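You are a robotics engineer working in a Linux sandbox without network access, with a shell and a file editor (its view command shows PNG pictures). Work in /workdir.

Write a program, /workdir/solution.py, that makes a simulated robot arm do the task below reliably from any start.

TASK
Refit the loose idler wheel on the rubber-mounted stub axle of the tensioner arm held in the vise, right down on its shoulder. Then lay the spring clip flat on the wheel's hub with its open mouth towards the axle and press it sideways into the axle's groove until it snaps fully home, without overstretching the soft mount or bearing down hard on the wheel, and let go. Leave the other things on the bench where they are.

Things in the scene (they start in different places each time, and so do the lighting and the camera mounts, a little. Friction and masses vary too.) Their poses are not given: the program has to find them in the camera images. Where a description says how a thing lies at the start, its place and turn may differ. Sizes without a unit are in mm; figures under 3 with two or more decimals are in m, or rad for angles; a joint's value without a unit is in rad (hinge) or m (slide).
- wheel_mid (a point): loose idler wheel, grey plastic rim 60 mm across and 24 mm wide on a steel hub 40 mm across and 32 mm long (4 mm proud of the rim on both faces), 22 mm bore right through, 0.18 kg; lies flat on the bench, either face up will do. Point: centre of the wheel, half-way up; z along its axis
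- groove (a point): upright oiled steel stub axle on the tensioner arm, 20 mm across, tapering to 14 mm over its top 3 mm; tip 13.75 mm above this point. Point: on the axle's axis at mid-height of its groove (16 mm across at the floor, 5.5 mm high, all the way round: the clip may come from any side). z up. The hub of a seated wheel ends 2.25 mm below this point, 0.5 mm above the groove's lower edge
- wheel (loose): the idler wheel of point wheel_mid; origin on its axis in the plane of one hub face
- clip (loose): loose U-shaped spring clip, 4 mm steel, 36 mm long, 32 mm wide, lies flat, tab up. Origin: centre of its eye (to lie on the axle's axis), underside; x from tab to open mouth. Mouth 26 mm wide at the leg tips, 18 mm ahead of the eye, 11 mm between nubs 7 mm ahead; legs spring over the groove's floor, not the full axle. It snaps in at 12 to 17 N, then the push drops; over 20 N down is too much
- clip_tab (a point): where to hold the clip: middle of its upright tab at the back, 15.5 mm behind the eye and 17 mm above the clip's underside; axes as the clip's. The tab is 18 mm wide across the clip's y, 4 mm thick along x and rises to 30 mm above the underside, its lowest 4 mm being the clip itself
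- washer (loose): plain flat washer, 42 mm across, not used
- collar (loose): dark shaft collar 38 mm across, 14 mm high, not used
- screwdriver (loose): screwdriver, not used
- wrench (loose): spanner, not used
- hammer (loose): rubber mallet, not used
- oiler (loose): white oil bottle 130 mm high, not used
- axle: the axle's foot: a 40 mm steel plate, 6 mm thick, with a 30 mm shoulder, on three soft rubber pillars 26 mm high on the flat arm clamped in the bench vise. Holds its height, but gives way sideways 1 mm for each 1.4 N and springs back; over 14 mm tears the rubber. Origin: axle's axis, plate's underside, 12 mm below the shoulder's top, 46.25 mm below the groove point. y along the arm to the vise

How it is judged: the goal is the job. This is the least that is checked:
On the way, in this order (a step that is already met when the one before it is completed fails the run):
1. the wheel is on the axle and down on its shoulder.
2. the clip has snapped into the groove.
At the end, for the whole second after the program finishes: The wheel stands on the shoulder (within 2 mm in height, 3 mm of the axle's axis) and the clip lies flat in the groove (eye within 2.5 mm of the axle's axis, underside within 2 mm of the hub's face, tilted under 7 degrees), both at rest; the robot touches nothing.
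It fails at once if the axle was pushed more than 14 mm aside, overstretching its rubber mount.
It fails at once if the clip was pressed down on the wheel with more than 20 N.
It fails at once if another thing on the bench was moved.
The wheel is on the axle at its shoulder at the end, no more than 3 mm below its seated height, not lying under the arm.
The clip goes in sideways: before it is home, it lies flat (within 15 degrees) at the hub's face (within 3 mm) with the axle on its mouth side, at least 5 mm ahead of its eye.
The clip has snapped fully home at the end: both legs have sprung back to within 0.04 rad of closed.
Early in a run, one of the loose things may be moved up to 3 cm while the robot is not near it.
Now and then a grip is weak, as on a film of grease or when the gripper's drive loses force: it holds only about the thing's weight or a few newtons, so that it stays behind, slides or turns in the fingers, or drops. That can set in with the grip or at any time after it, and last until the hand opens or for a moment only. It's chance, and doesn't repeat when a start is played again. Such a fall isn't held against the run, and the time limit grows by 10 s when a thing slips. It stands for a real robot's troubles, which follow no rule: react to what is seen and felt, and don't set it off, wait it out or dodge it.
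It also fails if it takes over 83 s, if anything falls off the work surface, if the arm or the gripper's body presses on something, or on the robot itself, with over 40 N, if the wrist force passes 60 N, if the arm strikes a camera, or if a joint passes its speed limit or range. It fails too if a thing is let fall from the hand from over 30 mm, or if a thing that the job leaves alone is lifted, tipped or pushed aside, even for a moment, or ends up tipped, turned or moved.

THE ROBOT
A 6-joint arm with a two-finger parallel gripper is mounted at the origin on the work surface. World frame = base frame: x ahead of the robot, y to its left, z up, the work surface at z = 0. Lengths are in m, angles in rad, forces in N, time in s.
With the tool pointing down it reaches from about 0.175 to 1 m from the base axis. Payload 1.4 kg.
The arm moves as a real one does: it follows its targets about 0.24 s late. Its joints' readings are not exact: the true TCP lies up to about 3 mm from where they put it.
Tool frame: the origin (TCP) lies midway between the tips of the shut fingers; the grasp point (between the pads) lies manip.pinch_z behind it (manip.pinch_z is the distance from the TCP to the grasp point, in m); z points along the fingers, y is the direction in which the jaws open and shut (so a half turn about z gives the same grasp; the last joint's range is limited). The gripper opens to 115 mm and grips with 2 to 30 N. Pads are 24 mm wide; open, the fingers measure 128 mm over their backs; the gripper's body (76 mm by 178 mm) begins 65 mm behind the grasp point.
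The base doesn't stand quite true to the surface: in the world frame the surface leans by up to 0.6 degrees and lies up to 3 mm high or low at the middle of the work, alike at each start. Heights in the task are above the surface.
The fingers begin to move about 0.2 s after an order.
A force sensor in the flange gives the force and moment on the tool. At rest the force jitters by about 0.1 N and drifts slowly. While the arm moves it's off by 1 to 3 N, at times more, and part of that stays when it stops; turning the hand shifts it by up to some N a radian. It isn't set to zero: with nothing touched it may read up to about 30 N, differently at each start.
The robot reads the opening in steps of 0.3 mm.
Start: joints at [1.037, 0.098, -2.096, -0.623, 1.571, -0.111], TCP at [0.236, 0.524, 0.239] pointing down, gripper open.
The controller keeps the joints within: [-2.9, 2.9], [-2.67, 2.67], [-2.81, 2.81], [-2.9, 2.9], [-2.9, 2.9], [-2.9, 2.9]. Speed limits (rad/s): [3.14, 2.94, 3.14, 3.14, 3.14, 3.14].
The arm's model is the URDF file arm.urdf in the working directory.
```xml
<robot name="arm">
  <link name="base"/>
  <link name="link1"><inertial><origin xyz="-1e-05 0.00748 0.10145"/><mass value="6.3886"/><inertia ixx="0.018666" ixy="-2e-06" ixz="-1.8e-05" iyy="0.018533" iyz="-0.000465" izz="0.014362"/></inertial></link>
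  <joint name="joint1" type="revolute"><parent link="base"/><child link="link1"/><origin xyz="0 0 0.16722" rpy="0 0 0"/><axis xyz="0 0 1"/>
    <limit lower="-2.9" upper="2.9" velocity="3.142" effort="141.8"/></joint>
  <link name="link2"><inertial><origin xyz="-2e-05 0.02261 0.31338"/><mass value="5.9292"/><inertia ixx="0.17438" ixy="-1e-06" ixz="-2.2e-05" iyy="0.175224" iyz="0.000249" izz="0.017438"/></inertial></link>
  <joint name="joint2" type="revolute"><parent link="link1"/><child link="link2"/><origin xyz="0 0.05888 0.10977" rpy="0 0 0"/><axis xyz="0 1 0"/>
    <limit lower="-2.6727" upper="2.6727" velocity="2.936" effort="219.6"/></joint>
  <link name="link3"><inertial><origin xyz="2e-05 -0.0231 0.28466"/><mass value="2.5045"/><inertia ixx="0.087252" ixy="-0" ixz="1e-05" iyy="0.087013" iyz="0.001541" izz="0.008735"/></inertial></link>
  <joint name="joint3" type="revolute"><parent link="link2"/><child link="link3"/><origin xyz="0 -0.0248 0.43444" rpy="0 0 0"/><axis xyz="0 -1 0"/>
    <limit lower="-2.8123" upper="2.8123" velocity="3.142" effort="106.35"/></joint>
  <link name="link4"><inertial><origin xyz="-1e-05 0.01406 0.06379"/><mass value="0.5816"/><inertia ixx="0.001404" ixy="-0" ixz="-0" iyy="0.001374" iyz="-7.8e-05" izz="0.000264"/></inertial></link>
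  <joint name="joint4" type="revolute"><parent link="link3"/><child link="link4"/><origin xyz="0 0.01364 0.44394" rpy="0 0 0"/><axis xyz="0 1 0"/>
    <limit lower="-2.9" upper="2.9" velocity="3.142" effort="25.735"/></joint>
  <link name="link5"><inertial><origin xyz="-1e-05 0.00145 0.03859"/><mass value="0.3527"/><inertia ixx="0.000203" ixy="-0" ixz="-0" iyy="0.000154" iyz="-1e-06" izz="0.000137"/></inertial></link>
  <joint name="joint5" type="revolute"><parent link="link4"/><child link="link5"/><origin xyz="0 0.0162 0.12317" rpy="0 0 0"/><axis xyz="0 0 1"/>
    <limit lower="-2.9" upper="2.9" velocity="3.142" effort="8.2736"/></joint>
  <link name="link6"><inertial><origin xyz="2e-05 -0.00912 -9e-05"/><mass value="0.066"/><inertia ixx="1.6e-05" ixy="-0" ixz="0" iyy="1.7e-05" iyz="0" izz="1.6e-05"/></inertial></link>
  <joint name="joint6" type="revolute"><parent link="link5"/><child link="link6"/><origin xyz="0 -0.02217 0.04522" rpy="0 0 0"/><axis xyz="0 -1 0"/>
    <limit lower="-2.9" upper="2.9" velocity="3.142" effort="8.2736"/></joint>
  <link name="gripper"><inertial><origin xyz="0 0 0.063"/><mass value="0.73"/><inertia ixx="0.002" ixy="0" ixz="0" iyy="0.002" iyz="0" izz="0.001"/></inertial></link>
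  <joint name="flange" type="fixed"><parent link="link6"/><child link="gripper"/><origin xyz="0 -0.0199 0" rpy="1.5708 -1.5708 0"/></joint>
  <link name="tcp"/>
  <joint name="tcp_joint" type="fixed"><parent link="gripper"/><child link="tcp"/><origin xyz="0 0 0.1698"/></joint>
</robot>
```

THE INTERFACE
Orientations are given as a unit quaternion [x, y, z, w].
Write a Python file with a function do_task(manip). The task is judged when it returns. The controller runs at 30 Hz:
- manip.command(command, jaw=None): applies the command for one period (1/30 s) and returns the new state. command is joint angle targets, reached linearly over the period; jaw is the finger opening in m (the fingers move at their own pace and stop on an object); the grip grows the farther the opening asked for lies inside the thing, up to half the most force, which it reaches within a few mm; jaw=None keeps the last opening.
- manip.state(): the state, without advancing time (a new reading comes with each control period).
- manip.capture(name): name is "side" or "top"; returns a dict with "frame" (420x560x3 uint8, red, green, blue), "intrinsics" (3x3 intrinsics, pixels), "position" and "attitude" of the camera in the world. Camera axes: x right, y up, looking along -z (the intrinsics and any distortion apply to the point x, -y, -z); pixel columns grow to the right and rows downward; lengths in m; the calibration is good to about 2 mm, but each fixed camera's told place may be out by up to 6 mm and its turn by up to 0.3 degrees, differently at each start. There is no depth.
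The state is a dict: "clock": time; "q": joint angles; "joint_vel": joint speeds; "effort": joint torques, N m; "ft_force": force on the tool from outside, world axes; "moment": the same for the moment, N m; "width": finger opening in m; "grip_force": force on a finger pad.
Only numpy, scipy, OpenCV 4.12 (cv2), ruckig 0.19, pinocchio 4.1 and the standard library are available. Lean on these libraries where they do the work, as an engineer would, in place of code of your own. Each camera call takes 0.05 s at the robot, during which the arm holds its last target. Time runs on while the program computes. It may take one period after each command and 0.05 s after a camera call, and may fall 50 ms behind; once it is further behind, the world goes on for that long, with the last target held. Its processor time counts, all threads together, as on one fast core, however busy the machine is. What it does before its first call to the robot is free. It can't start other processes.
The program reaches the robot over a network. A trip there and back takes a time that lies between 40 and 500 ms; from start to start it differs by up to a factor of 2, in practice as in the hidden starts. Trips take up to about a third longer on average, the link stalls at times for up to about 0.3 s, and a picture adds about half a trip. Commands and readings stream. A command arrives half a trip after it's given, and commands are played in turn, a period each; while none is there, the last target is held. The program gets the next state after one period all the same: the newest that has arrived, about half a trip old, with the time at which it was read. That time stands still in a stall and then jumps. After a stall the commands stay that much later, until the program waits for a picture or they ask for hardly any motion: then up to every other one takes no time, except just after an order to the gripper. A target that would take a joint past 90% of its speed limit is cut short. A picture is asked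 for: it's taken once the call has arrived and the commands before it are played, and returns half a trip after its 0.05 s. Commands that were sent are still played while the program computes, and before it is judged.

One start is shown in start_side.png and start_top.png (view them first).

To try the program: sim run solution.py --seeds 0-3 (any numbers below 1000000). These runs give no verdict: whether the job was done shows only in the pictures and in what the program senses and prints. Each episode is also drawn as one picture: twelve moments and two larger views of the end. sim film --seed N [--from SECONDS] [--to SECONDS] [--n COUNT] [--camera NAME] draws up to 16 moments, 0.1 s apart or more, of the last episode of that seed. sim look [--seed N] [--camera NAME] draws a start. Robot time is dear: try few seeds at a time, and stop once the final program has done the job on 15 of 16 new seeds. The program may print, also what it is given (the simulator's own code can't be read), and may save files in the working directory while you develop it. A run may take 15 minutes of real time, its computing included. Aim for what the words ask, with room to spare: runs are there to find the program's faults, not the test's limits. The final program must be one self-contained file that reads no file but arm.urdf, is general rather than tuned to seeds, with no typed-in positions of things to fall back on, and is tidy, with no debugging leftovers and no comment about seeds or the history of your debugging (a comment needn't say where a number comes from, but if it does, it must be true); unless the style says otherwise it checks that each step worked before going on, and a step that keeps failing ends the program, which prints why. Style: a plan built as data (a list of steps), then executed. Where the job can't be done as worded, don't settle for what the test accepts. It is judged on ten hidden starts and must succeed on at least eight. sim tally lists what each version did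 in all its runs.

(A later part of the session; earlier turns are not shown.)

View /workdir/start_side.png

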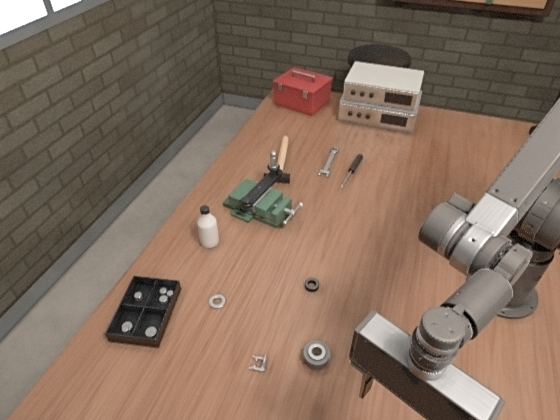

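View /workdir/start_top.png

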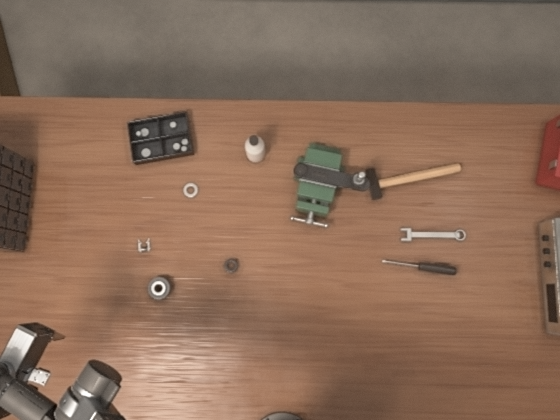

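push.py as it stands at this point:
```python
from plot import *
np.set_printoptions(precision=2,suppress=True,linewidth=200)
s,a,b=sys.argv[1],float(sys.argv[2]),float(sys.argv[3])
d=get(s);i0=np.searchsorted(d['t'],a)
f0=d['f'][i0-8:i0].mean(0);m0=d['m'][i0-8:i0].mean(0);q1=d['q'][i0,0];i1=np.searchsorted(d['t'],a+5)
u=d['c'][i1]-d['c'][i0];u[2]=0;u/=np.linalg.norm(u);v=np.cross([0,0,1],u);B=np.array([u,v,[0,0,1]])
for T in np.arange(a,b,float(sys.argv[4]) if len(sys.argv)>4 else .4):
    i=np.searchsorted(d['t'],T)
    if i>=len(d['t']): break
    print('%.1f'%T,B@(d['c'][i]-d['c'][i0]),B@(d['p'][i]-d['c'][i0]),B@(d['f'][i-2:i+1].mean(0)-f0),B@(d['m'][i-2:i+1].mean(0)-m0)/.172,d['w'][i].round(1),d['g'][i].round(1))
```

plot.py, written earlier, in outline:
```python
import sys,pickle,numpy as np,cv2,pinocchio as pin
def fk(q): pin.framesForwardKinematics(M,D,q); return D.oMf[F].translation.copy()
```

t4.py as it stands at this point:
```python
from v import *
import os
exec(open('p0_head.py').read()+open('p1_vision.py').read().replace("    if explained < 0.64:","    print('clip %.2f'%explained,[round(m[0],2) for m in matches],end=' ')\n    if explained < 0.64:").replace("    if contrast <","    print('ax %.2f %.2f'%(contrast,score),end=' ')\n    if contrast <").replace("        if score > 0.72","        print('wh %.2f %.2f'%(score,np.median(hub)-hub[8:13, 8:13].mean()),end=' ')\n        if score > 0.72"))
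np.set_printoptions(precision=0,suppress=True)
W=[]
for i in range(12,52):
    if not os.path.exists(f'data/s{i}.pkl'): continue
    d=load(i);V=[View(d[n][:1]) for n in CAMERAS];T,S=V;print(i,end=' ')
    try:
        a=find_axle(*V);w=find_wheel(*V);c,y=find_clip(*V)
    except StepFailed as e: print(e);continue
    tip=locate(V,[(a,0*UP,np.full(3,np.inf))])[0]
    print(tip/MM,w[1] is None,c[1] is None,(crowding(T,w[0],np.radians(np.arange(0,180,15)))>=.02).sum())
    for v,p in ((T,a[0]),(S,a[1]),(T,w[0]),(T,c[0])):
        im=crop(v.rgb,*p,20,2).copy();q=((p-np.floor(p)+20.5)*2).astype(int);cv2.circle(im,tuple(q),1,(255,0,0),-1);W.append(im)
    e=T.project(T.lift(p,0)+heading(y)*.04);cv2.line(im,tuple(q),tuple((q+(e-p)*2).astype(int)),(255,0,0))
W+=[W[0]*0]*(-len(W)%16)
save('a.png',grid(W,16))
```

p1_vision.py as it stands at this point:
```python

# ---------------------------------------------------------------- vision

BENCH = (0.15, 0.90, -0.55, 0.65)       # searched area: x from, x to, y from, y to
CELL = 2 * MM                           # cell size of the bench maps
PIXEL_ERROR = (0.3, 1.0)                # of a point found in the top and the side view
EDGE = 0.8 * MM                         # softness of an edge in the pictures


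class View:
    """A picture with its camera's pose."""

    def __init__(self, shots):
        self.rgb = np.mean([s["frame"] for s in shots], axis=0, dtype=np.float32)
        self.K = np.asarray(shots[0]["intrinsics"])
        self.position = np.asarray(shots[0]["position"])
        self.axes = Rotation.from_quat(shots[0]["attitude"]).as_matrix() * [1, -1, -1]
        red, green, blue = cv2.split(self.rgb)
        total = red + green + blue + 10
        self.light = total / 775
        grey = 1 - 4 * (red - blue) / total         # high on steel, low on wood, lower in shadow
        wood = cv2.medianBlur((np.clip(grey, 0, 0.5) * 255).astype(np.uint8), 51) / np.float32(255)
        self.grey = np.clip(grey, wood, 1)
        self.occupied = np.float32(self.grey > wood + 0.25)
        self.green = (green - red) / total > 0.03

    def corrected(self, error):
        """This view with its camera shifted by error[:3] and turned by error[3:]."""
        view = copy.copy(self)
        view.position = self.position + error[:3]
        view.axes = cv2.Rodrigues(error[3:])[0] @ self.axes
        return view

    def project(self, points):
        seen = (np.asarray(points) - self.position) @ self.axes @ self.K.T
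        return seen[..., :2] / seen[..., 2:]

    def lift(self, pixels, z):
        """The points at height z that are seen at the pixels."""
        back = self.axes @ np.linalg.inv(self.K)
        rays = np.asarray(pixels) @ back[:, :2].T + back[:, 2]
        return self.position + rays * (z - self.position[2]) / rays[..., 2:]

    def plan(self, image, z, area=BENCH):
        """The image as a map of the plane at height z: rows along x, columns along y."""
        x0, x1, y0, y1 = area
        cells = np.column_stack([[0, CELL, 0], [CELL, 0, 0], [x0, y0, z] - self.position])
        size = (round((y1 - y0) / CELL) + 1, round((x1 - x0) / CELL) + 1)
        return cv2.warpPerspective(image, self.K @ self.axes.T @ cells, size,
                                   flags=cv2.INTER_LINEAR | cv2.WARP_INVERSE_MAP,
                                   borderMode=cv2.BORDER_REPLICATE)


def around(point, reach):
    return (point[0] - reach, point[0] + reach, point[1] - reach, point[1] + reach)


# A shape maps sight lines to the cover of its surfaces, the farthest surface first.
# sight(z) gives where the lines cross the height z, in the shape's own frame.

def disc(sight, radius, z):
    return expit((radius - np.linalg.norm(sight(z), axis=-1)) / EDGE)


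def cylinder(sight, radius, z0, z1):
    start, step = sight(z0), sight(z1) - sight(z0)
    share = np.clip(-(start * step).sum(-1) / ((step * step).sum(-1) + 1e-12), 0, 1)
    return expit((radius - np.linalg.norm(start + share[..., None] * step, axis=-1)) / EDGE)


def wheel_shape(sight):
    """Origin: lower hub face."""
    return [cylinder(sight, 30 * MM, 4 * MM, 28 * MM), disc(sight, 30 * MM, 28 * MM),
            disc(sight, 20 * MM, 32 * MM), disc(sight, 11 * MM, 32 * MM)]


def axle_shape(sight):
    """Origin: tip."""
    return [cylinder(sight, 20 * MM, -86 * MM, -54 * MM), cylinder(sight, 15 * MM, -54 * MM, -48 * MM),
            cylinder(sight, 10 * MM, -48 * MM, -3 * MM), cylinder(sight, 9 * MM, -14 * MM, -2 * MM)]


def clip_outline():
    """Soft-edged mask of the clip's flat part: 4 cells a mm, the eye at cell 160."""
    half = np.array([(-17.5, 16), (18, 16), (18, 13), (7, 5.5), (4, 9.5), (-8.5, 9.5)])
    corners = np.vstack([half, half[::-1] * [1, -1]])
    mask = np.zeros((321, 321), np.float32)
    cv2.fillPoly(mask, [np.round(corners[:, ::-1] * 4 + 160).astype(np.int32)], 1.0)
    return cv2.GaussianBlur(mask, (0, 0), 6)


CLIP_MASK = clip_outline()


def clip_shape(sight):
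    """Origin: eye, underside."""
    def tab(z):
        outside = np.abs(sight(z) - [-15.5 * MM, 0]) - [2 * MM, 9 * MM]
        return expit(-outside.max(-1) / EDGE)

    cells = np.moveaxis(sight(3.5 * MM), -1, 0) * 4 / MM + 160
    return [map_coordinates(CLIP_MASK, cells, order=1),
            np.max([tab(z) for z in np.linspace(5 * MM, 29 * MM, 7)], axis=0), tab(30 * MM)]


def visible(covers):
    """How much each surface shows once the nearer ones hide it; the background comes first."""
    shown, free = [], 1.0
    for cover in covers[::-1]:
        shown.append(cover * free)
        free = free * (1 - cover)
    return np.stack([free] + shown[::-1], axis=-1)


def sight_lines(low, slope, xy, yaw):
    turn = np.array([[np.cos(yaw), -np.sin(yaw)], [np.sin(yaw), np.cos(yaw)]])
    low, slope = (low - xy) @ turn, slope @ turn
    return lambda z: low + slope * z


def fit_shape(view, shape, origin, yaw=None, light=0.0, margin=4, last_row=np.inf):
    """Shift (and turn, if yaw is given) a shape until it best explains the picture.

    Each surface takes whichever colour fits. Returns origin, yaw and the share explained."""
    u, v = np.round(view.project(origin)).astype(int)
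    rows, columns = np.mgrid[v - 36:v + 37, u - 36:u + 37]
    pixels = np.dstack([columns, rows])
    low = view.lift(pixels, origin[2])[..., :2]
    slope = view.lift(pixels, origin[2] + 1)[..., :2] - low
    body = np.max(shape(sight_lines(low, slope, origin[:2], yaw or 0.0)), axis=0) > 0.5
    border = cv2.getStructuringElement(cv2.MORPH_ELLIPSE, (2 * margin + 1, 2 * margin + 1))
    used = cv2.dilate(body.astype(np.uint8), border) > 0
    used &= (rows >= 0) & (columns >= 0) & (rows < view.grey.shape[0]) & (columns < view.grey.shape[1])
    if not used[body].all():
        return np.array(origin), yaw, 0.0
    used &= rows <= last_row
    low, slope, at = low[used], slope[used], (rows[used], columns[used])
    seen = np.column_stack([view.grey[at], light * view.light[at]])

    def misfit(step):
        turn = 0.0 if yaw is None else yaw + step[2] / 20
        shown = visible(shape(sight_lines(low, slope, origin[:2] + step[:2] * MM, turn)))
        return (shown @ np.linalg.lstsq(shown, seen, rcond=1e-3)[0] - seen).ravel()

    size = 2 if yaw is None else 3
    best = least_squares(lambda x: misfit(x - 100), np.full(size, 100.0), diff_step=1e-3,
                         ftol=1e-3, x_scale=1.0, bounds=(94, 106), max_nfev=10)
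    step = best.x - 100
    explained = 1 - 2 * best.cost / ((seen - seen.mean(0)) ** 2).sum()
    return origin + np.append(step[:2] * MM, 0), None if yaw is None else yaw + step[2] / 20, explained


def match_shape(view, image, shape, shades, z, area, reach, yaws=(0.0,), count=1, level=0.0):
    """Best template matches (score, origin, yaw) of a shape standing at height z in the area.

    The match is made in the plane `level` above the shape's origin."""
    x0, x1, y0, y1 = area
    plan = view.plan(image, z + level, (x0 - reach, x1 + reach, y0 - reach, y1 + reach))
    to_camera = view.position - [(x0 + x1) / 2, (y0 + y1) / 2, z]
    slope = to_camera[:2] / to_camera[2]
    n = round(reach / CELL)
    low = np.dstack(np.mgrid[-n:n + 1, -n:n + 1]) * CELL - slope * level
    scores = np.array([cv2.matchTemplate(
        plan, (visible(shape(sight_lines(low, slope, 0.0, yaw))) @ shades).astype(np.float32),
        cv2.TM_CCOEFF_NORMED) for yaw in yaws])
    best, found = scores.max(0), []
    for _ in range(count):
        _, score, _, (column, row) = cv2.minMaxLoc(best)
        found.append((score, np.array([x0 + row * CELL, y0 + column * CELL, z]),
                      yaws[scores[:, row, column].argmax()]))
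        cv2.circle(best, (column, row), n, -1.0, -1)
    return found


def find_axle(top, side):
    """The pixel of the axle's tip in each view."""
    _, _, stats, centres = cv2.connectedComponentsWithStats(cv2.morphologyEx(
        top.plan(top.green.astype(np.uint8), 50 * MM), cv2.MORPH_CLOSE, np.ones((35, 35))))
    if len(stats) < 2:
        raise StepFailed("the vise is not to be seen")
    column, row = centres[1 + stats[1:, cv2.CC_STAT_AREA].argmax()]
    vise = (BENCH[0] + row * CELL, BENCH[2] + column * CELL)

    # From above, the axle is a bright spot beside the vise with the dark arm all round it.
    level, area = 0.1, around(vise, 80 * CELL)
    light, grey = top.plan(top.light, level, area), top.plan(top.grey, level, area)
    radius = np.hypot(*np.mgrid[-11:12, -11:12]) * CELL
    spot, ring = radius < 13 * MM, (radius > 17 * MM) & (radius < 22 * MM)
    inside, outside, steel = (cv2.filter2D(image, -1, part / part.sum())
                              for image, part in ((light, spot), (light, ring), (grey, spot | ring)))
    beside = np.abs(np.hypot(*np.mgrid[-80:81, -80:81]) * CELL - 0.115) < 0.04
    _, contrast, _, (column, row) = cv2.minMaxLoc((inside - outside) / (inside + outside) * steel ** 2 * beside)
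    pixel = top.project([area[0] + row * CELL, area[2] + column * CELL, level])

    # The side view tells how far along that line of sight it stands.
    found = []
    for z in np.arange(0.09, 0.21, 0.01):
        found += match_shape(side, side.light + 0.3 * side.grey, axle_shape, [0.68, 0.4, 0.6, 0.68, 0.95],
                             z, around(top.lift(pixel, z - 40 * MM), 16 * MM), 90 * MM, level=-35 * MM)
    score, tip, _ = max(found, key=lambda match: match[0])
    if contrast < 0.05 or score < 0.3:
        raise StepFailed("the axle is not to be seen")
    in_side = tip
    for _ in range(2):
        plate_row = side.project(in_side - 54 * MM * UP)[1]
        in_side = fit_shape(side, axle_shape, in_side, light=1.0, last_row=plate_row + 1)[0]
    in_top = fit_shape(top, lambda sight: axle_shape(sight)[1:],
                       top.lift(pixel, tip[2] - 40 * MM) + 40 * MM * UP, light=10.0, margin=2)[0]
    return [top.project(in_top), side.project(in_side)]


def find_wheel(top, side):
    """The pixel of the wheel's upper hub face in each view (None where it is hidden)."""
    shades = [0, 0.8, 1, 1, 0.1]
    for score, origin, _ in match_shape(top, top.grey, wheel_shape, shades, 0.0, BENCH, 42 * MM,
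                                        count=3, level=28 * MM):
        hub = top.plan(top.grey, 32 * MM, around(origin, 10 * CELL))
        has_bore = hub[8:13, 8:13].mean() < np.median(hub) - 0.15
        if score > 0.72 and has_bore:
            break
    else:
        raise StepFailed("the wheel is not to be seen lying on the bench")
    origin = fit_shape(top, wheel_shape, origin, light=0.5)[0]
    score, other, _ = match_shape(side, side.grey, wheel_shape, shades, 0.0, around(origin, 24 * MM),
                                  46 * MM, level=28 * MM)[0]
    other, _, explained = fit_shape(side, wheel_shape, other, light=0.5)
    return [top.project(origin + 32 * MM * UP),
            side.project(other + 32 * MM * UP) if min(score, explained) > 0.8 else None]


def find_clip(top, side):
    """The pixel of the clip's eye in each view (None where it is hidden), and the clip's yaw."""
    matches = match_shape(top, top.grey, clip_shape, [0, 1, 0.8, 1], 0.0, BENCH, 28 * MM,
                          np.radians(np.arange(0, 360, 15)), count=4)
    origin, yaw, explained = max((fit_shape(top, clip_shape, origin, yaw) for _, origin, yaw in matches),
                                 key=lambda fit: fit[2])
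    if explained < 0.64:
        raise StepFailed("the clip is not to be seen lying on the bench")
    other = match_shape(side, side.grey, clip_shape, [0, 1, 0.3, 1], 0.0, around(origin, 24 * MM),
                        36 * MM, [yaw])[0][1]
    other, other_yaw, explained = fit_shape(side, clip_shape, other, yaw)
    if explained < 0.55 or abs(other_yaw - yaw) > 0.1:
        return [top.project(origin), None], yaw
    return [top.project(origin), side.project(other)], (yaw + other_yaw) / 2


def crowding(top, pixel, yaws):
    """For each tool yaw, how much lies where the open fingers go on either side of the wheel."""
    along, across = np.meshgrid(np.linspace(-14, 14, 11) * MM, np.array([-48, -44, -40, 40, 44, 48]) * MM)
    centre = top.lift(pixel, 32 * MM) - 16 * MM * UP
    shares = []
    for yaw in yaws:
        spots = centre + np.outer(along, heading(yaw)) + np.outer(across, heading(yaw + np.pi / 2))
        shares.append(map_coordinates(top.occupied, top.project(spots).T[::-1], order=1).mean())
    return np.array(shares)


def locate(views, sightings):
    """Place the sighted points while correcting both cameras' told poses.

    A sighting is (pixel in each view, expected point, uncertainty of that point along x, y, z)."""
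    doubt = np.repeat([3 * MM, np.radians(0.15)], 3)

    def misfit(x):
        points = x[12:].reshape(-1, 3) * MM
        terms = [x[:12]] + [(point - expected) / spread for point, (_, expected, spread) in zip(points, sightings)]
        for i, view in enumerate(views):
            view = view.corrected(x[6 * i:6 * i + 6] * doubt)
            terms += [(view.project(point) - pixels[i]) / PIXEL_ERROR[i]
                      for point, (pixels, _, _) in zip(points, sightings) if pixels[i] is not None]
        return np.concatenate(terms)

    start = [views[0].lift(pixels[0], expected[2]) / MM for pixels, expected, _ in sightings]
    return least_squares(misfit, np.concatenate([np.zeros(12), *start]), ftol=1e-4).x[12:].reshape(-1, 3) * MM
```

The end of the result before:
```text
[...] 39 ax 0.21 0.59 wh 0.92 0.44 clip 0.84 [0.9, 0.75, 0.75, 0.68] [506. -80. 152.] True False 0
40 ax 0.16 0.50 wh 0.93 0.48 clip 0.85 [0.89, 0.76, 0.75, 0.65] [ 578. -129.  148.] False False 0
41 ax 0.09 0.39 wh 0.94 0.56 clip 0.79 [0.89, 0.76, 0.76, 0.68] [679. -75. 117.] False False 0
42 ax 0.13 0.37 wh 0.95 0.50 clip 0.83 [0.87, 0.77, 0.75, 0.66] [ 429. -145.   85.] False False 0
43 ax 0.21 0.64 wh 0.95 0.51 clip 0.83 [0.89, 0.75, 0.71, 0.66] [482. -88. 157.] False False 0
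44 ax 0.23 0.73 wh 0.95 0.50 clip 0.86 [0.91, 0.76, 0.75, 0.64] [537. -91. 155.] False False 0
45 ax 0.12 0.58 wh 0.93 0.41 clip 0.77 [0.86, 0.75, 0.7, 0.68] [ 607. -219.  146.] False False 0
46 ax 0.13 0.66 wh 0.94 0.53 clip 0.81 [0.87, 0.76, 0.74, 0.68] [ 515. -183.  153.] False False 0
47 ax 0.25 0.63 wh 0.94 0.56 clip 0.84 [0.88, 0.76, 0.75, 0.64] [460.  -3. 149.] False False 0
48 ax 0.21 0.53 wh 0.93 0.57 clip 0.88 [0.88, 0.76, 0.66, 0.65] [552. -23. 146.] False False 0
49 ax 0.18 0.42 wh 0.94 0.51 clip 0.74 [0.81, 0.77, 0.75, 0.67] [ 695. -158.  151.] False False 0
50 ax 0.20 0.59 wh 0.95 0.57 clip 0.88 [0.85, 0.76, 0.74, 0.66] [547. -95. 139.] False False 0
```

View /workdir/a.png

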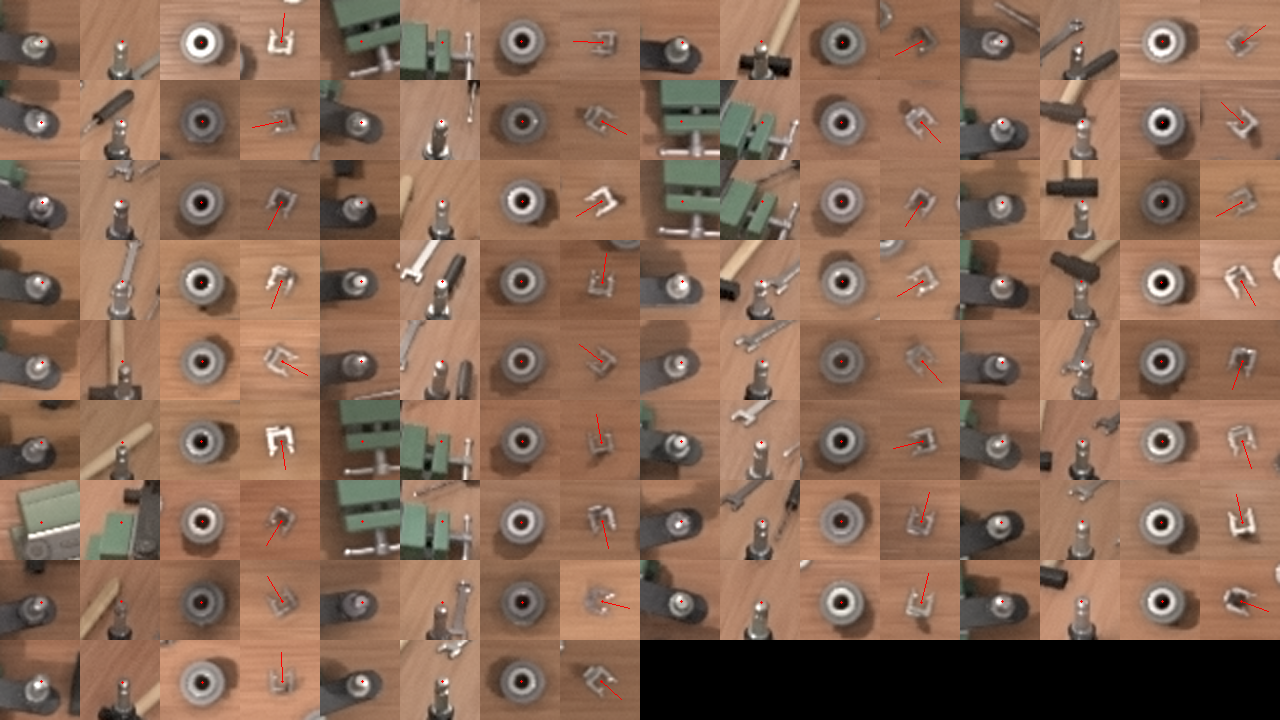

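```bash
cd /workdir; python3 - <<'E'
s=open('p1_vision.py').read()
a=s.index("def find_axle");b=s.index("    in_side = tip\n")
s=s[:a]+'''def find_axle(top, side):
    """The pixel of the axle's tip in each view."""
    green = cv2.morphologyEx(top.plan(top.green, 50 * MM), cv2.MORPH_OPEN, np.ones((5, 5)))
    count, labels, stats, centres = cv2.connectedComponentsWithStats(
        cv2.morphologyEx(green, cv2.MORPH_CLOSE, np.ones((35, 35))))
    if count < 2:
        raise StepFailed("the vise is not to be seen")
    largest = 1 + stats[1:, cv2.CC_STAT_AREA].argmax()
    vise = np.array([BENCH[0], BENCH[2]]) + centres[largest][::-1] * CELL
    vise_axes = np.linalg.eigh(np.cov(np.nonzero(labels == largest)))[1]

    # From above, the axle is a bright spot with the dark arm all round it, off to the vise's side.
    level, area = 0.1, around(vise, 90 * CELL)
    light, grey = top.plan(top.light, level, area), top.plan(top.grey * (1 - top.green), level, area)
    radius = np.hypot(*np.mgrid[-11:12, -11:12]) * CELL
    spot, ring = radius < 13 * MM, (radius > 17 * MM) & (radius < 22 * MM)
    inside, outside, steel = (cv2.filter2D(image, -1, part / part.sum())
                              for image, part in ((light, spot), (light, ring), (grey, spot | ring)))
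    away = np.abs(np.dstack(np.mgrid[-90:91, -90:91]) @ vise_axes) * CELL
    beside = (away[..., 0] > 0.075) & (away[..., 0] < 0.16) & (away[..., 1] < 0.05)
    _, contrast, _, (column, row) = cv2.minMaxLoc((inside - outside) / (inside + outside) * steel ** 2 * beside)
    pixel = top.project([area[0] + row * CELL, area[2] + column * CELL, level])

    # The side view tells how far along that line of sight it stands.
    found = []
    for z in np.arange(0.11, 0.2, 0.01):
        found += match_shape(side, side.light + 0.3 * side.grey, axle_shape, [0.68, 0.4, 0.6, 0.68, 0.95],
                             z, around(top.lift(pixel, z - 40 * MM), 16 * MM), 90 * MM, level=-35 * MM)
    score, tip, _ = max(found, key=lambda match: match[0])
    if contrast < 0.03 or score < 0.25:
        raise StepFailed("the axle is not to be seen")
'''+s[b:]
s=s.replace("self.green = (green - red) / total > 0.03","self.green = np.uint8((2 * green - red - blue) / total > 0.025)")
open('p1_vision.py','w').write(s)
s=open('t4.py').read()
s=s.replace("range(12,52)","range(0,52)").replace("((T,a[0]),(S,a[1]),(T,w[0]),(T,c[0]))","((T,a[0]),(S,a[1]))").replace("    e=T.project","    #").replace("(contrast,score),","(contrast,score),away[row,column]/MM,").replace("*p,20,2)","*p,20,3)").replace("20.5)*2","20.5)*3").replace("16)","12)")
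open('t4.py','w').write(s)
E
OMP_NUM_THREADS=1 python3 t4.py | sed 's/wh .*\] \[/[/'; python3 push.py 1 42.1 66 .5
```

View /workdir/a.png

```text
0 ax 0.24 0.67 [97.  1.] [483. -49. 147.] False False 0
1 ax 0.17 0.68 [107.   5.] [680.   2. 156.] False False 0
2 ax 0.20 0.56 [100.   2.] [ 423. -153.  148.] False False 0
3 ax 0.16 0.45 [108.   3.] [ 584. -212.  147.] False False 0
4 ax 0.16 0.57 [115.   7.] [ 626. -239.  159.] False False 0
5 ax 0.19 0.52 [109.   4.] [681. -99. 145.] False False 0
6 ax 0.14 0.61 [106.   5.] [ 641. -244.  151.] False False 0
7 ax 0.17 0.63 [97.  4.] [527. -72. 142.] False False 0
8 ax 0.22 0.65 [109.   3.] [570. -86. 155.] False False 0
9 ax 0.18 0.72 [98.  2.] [ 503. -217.  141.] False False 0
10 ax 0.17 0.50 [112.   7.] [650. -76. 153.] False False 0
11 ax 0.16 0.70 [100.   4.] [ 543. -227.  150.] True False 0
12 ax 0.21 0.29 [113.   2.] [506. -54. 160.] False False 0
13 ax 0.16 0.68 [99.  0.] [ 568. -212.  154.] False False 0
14 ax 0.13 0.63 [106.   1.] [ 581. -145.  164.] False False 0
15 ax 0.16 0.27 [112.   8.] [637. -13. 153.] True False 0
16 ax 0.15 0.52 [120.   6.] [ 629. -116.  161.] True True 0
17 ax 0.15 0.61 [110.   4.] [ 463. -221.  167.] False False 0
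18 ax 0.20 0.65 [106.   1.] [ 442. -168.  145.] False False 0
19 ax 0.16 0.48 [102.   3.] [447. -36. 158.] True False 0
20 ax 0.13 0.49 [120.   3.] [ 653. -225.  144.] False False 0
21 ax 0.09 0.52 [98.  3.] [ 606. -220.  149.] False False 0
22 ax 0.19 0.51 [91.  4.] [609. -40. 157.] False False 0
23 ax 0.18 0.66 [99.  5.] [513. -49. 147.] False False 0
24 ax 0.17 0.55 [104.   0.] [ 593. -191.  163.] False False 0
25 ax 0.08 0.70 [116.   4.] [ 516. -249.  158.] True False 0
26 ax 0.18 0.45 [104.   3.] [597. -34. 160.] False False 0
27 ax 0.10 0.53 [100.   7.] [672. -80. 143.] False False 0
28 ax 0.10 0.38 [106.  12.] [673. -58. 156.] False False 0
29 ax 0.19 0.47 [117.   1.] [ 508. -153.  143.] False False 0
30 ax 0.16 0.38 [98.  1.] [ 470. -153.  152.] False False 0
31 ax 0.23 0.45 [116.   3.] [ 580. -117.  153.] False False 0
32 ax 0.17 0.58 [95.  2.] [607. -33. 162.] False False 0
33 ax 0.17 0.50 [111.   4.] [ 600. -137.  156.] False False 0
34 ax 0.09 0.55 [101.   3.] [ 474. -197.  154.] False False 0
35 ax 0.13 0.72 [118.   0.] [ 502. -139.  142.] False False 0
36 ax 0.12 0.59 [108.   2.] [ 507. -148.  154.] False False 0
37 ax 0.14 0.54 [111.   2.] [ 658. -230.  170.] False False 0
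38 ax 0.08 0.68 [117.   2.] [ 505. -232.  154.] True False 0
39 ax 0.21 0.59 [101.   2.] [506. -79. 152.] True False 0
40 ax 0.16 0.49 [97.  3.] [ 578. -129.  148.] False False 0
41 ax 0.08 0.67 [122.   8.] [ 678. -220.  172.] False False 0
42 ax 0.07 0.40 [102.   3.] [ 536. -256.  147.] False False 0
43 ax 0.21 0.64 [109.   1.] [482. -88. 157.] False False 0
44 ax 0.23 0.73 [97.  2.] [537. -91. 155.] False False 0
45 ax 0.12 0.58 [101.   1.] [ 607. -219.  144.] False False 0
46 ax 0.13 0.65 [116.   5.] [ 515. -183.  153.] False False 0
47 ax 0.25 0.63 [108.   0.] [460.  -3. 148.] False False 0
48 ax 0.21 0.53 [93.  2.] [552. -23. 146.] False False 0
49 ax 0.18 0.42 [113.   7.] [ 695. -158.  151.] False False 0
50 ax 0.20 0.58 [102.   2.] [547. -95. 139.] False False 0
42.1 [0. 0. 0.] [-0.    0.03  0.82] [ 0.09 -0.01  0.03] [-0.03 -0.02 -0.01] 17.8 15.1
42.6 [-0.  -0.  -1.2] [-0.   -0.01 -0.35] [0.1  0.08 0.03] [-0.   -0.01  0.06] 17.8 15.1
43.1 [-0.  -0.  -2.7] [-0.   -0.   -1.86] [-0.25  0.36 -0.3 ] [0.03 0.   0.07] 17.8 15.2
43.6 [ 2.4   0.08 -1.92] [-0.03 -0.46 -2.17] [-0.21  0.84  3.36] [ 0.69 -0.41  0.14] 17.8 16.0
44.1 [ 6.9   0.06 -1.99] [ 4.34 -0.01 -2.06] [-1.24  0.02  3.74] [-0.13  0.27 -0.02] 17.8 15.9
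44.6 [11.4  -0.02 -2.1 ] [ 8.96  0.11 -2.  ] [-1.38 -0.25  3.58] [-0.11  0.49 -0.02] 17.8 16.0
45.1 [15.9  -0.16 -2.2 ] [12.82  0.07 -1.84] [-3.99 -0.19  3.31] [-0.15  3.5  -0.07] 17.8 15.7
45.6 [19.57 -0.23 -2.3 ] [16.05 -0.29 -1.73] [-8.05 -0.07  4.22] [0.37 7.83 0.05] 17.8 15.7
46.1 [21.8  -0.23 -2.35] [17.98 -0.44 -1.66] [-10.51   0.76   4.52] [ 0.59 10.4   0.17] 17.8 15.7
46.6 [23.5  -0.09 -2.37] [19.26 -0.44 -1.62] [-12.42   0.91   5.16] [ 0.65 12.09  0.12] 17.8 15.6
47.1 [24.89  0.   -2.35] [20.34 -0.4  -1.59] [-13.17   0.63   5.48] [ 0.59 13.28  0.12] 17.8 15.6
47.6 [26.07  0.07 -2.3 ] [21.22 -0.38 -1.56] [-14.54   0.68   5.79] [ 0.64 14.34  0.12] 17.8 15.6
48.1 [27.08  0.1  -2.24] [21.97 -0.38 -1.52] [-15.14   0.27   5.96] [ 0.58 15.23  0.09] 17.8 15.6
48.6 [27.91  0.09 -2.16] [22.57 -0.4  -1.45] [-16.06   0.4    6.2 ] [ 0.65 16.11  0.07] 17.8 15.5
49.1 [28.66  0.09 -2.08] [23.14 -0.4  -1.43] [-16.54   0.23   6.15] [ 0.7  16.67  0.06] 17.8 15.4
49.6 [29.41  0.08 -2.02] [23.71 -0.41 -1.38] [-17.06   0.25   5.73] [ 0.71 17.18  0.02] 17.8 15.3
50.1 [30.16  0.08 -1.96] [24.29 -0.45 -1.32] [-17.52   0.4    5.93] [ 0.74 17.64  0.1 ] 17.8 15.2
50.6 [30.91  0.1  -1.89] [24.79 -0.45 -1.27] [-18.3    0.4    6.32] [ 0.76 18.33  0.15] 17.8 15.2
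51.1 [26.25  0.2  -1.8 ] [24.54 -0.47 -1.27] [-17.5    0.39   5.93] [ 0.74 17.74  0.01] 17.8 15.1
51.6 [21.25  0.36 -1.82] [21.3  -0.45 -1.49] [-12.85   0.6    4.65] [ 0.7  13.16  0.02] 17.8 15.4
52.1 [17.17  0.49 -1.8 ] [18.16 -0.36 -1.72] [-8.76  0.37  5.37] [0.43 8.6  0.  ] 17.8 15.8
52.6 [14.79  0.55 -1.79] [16.06 -0.14 -1.81] [-5.93 -0.01  5.29] [ 0.1   5.61 -0.06] 17.8 15.9
53.1 [13.34  0.58 -1.78] [14.52 -0.06 -1.85] [-4.86  0.15  5.17] [-0.02  4.83  0.07] 17.8 15.9
53.6 [12.45  0.55 -1.79] [13.16  0.58 -1.88] [-3.33 -0.44  4.29] [-0.82  3.44 -0.07] 17.8 15.7
54.1 [12.36  0.53 -1.52] [12.54  0.68 -1.83] [-2.95 -0.49  2.7 ] [-0.94  2.84 -0.11] 17.8 15.4
54.6 [10.51  0.56 -1.52] [12.67  1.32 -2.37] [-0.18  0.48  0.8 ] [ 0.17 -0.13  0.06] 24.1 0.3
55.1 [10.51  0.56 -1.52] [10.65  0.8  -1.75] [ 0.39  0.11 -0.08] [ 0.01 -0.02  0.01] 24.1 0.0
55.6 [12.01  0.54 -1.68] [10.5   0.6  -1.56] [ 0.48  0.04 -0.1 ] [-0.11  0.04  0.03] 17.8 15.0
56.1 [16.51  0.48 -2.08] [13.14  0.43 -1.33] [-2.26 -0.09 -0.44] [-0.03  2.86 -0.01] 17.8 15.0
56.6 [20.51  0.45 -2.43] [16.84 -0.06 -1.31] [-7.53  0.25  1.17] [0.65 7.91 0.06] 17.8 15.0
57.1 [23.01  0.5  -2.67] [18.95 -0.3  -1.27] [-9.94  0.95  2.41] [ 1.05 10.76  0.14] 17.8 15.0
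57.6 [24.89  0.65 -2.85] [20.41 -0.39 -1.21] [-11.28   1.08   3.08] [ 1.17 12.62  0.17] 17.8 15.0
58.1 [26.49  0.77 -2.97] [21.59 -0.42 -1.18] [-12.67   1.23   3.8 ] [ 1.25 14.05  0.18] 17.8 15.0
58.6 [27.83  0.94 -3.02] [22.61 -0.45 -1.1 ] [-13.91   0.97   3.77] [ 1.21 15.33  0.12] 17.8 15.0
59.1 [28.96  1.04 -3.02] [23.69 -0.58 -0.92] [-14.38   0.97   4.3 ] [ 1.03 15.51  0.1 ] 17.8 15.0
59.6 [29.97  1.16 -3.02] [24.51 -0.6  -0.86] [-15.15   0.71   4.94] [ 1.   16.42  0.  ] 17.8 15.0
60.1 [30.85  1.26 -3.01] [25.41 -0.81 -0.63] [-14.96   1.35   5.68] [ 1.22 16.05  0.16] 17.8 15.0
60.6 [31.7   1.48 -2.95] [26.14 -0.79 -0.61] [-15.98   1.49   6.  ] [ 1.2  16.95  0.11] 17.8 15.0
61.1 [32.46  1.69 -2.86] [26.65 -0.77 -0.58] [-16.51   1.4    6.39] [ 1.18 17.66  0.1 ] 17.8 15.0
61.6 [33.21  1.92 -2.7 ] [27.43 -0.91 -0.38] [-16.62   1.47   7.67] [ 1.12 17.12  0.08] 17.8 15.0
62.1 [33.96  2.11 -2.56] [28.33 -0.84 -0.25] [-15.81   1.1    6.42] [ 1.01 16.53  0.06] 17.8 15.0
62.6 [34.19  2.15 -2.53] [32.42 -0.6  -0.29] [-7.54 -0.3   5.43] [ 0.15  7.83 -0.09] 17.8 15.0
63.1 [29.53  2.14 -2.5 ] [31.79 -0.48 -0.31] [-6.84 -0.26  5.24] [-0.04  7.13 -0.08] 17.8 15.0
63.6 [25.2   2.08 -2.5 ] [28.61 -0.4  -0.38] [-2.55 -0.51  5.1 ] [-0.21  2.64 -0.12] 17.8 15.0
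64.1 [22.75  2.   -2.48] [26.32 -0.41 -0.42] [ 0.65 -0.63  5.09] [-0.2  -0.56 -0.05] 17.8 15.0
64.6 [21.29  1.94 -2.45] [25.07 -0.44 -0.45] [ 1.6  -0.4   5.74] [-0.16 -2.28 -0.04] 17.8 15.0
65.1 [20.78  1.87 -2.39] [24.07 -0.38 -0.48] [ 3.29 -0.43  5.88] [-0.24 -3.65 -0.05] 17.8 15.0
65.6 [23.52  1.74 -2.34] [24.11 -0.37 -0.48] [ 3.5  -0.53  5.75] [-0.25 -3.66 -0.  ] 17.8 15.0
```

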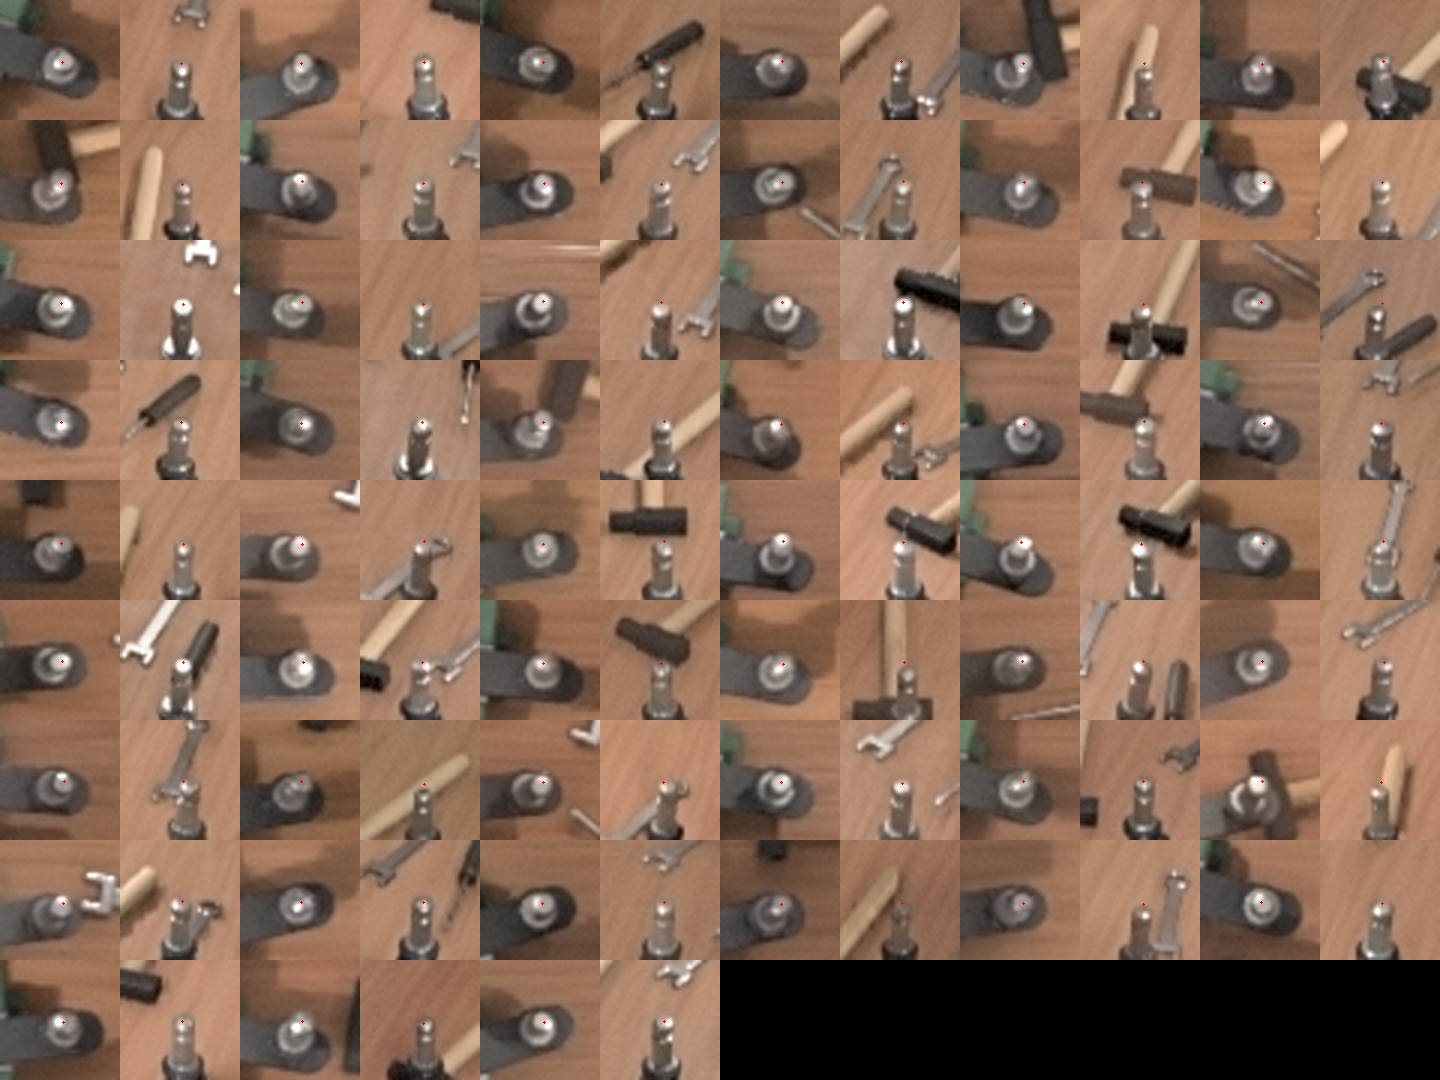

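```bash
cd /workdir; python3 push.py 2 58.4 66 .3; cat > curves.py <<'E'
from plot import *
im=np.full((900,1500,3),255,np.uint8)
for n,s in enumerate(sys.argv[1:]):
    d=get(s);k=np.where((abs(d['w']-18)<1)&(d['p'][:,2]>120)&(d['p'][:,2]<150))[0]
    k=k[k>k[-1]-900]; k=k[np.linalg.norm(d['p'][k]-d['p'][k[-1]],axis=1)<50]; i0=k[0]
    q1=d['q'][k[-1],0]+.02/.55;u=np.array([-np.sin(q1),np.cos(q1),0]);v=np.cross([0,0,1],u)
    from scipy.ndimage import uniform_filter1d as U
    f=U(d['f'],3,axis=0)[k]-d['f'][i0:i0+10].mean(0);Fp=-f@u;rel=(d['p'][k]-d['p'][k[-1]])@u-Fp/1.4
    ox,oy=(n%4)*375+330,(n//4)*300+250
    for y in range(0,21,5): cv2.line(im,(ox-320,oy-y*12),(ox+40,oy-y*12),(200,)*3)
    for x in range(-20,1,5): cv2.line(im,(ox+x*16,oy),(ox+x*16,oy-240),(200,)*3)
    m=rel>-20
    for y,c in((Fp,(0,0,255)),(f@v,(0,150,0)),(f[:,2],(255,0,0)),((d['p'][k,2]-d['p'][k,2].min())*5,(0,0,0))):
        cv2.polylines(im,[np.c_[ox+rel*16,oy-y*12][m].astype(np.int32)],0,c,1,cv2.LINE_AA)
    cv2.putText(im,s,(ox-310,oy-220),0,.6,(0,0,0))
cv2.imwrite('a.png',im)
E
python3 curves.py 1 2 3 4 5 6 7 8 9 10 11
```

View /workdir/a.png

```text
58.4 [0. 0. 0.] [0.   0.03 0.89] [-0.15 -0.37  0.11] [ 0.01 -0.01 -0.01] 17.8 15.1
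58.7 [-0.  -0.  -0.4] [ 0.   -0.04  0.15] [ 0.37 -0.18  0.37] [-0.03 -0.01  0.06] 17.8 15.1
59.0 [-0.  -0.  -1.3] [-0.   -0.02 -0.43] [ 0.24 -0.12 -0.13] [ 0.03 -0.    0.01] 17.8 15.1
59.3 [-0.  -0.  -2.2] [ 0.    0.   -1.35] [ 0.39 -0.1   0.21] [0.02 0.01 0.03] 17.8 15.1
59.6 [-0.    0.   -1.76] [-0.02 -0.28 -1.97] [ 0.05 -0.13  2.01] [ 0.42 -0.19  0.05] 17.8 15.4
59.9 [ 2.7   0.1  -1.83] [ 0.01 -0.39 -2.18] [-0.13  0.12  4.36] [ 0.68 -0.36  0.13] 17.8 16.0
60.2 [ 5.4   0.19 -1.88] [ 2.59  0.11 -2.02] [-0.69  0.15  3.3 ] [-0.06  0.15 -0.02] 17.8 15.6
60.5 [ 8.1   0.25 -1.96] [ 5.53  0.31 -1.99] [-0.78 -0.23  3.64] [ 0.02  0.23 -0.01] 17.8 15.6
60.8 [10.8   0.29 -2.03] [ 8.24  0.48 -1.97] [-1.03 -0.41  3.71] [ 0.07  0.35 -0.02] 17.8 15.7
61.1 [13.5   0.32 -2.13] [10.73  0.37 -1.76] [-2.58 -1.05  1.51] [-0.77  1.8  -0.24] 17.8 15.2
61.4 [16.2   0.2  -2.25] [13.17 -0.03 -1.78] [-4.18 -1.61  3.63] [-1.01  4.05 -0.17] 17.8 15.4
61.7 [18.46  0.09 -2.27] [15.34 -0.33 -1.74] [-7.23 -1.24  4.92] [-0.64  6.93 -0.12] 17.8 15.5
62.0 [20.12  0.08 -2.26] [16.97 -0.51 -1.68] [-9.17 -0.59  5.51] [-0.37  9.15 -0.03] 17.8 15.5
62.3 [21.25  0.06 -2.24] [18.25 -0.59 -1.62] [-10.29  -0.69   5.7 ] [-0.28 10.79  0.1 ] 17.8 15.4
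62.6 [22.33  0.04 -2.21] [19.15 -0.64 -1.58] [-11.69  -0.71   6.09] [-0.17 12.08  0.03] 17.8 15.3
62.9 [23.25  0.02 -2.17] [19.96 -0.68 -1.54] [-12.71  -0.85   5.72] [-0.14 12.96  0.1 ] 17.8 15.3
63.2 [24.11 -0.   -2.14] [20.79 -0.71 -1.5 ] [-12.62  -0.63   5.54] [-0.14 13.29  0.11] 17.8 15.1
63.5 [24.97 -0.01 -2.12] [21.65 -0.72 -1.48] [-12.77  -0.94   5.64] [-0.03 13.37  0.13] 17.8 15.1
63.8 [25.83 -0.08 -2.09] [22.57 -0.72 -1.48] [-12.27  -1.     5.31] [ 0.02 12.66  0.09] 17.8 15.2
64.1 [26.61 -0.09 -2.08] [25.6  -0.52 -1.68] [-1.95 -0.37  4.77] [0.29 1.77 0.02] 17.8 15.1
64.4 [26.61 -0.09 -2.08] [26.48 -0.5  -1.66] [-4.2  -0.24  5.54] [ 0.28  3.96 -0.01] 17.8 15.1
64.7 [24.41 -0.12 -2.05] [26.53 -0.51 -1.66] [-4.2  -0.37  5.59] [ 0.31  4.   -0.01] 17.8 15.1
65.0 [22.11 -0.15 -2.03] [25.28 -0.63 -1.69] [-2.67 -0.28  5.73] [ 0.45  2.39 -0.05] 17.8 15.2
65.3 [20.52 -0.14 -2.  ] [23.55 -0.82 -1.74] [0.28 0.2  5.67] [0.67 0.   0.  ] 17.8 15.3
65.6 [19.52 -0.05 -1.98] [22.38 -0.92 -1.78] [1.27 0.53 6.17] [ 0.78 -1.65 -0.02] 17.8 15.5
65.9 [18.86  0.03 -1.91] [21.62 -0.95 -1.81] [2.22 0.52 6.64] [ 0.83 -2.73 -0.02] 17.8 15.6
```

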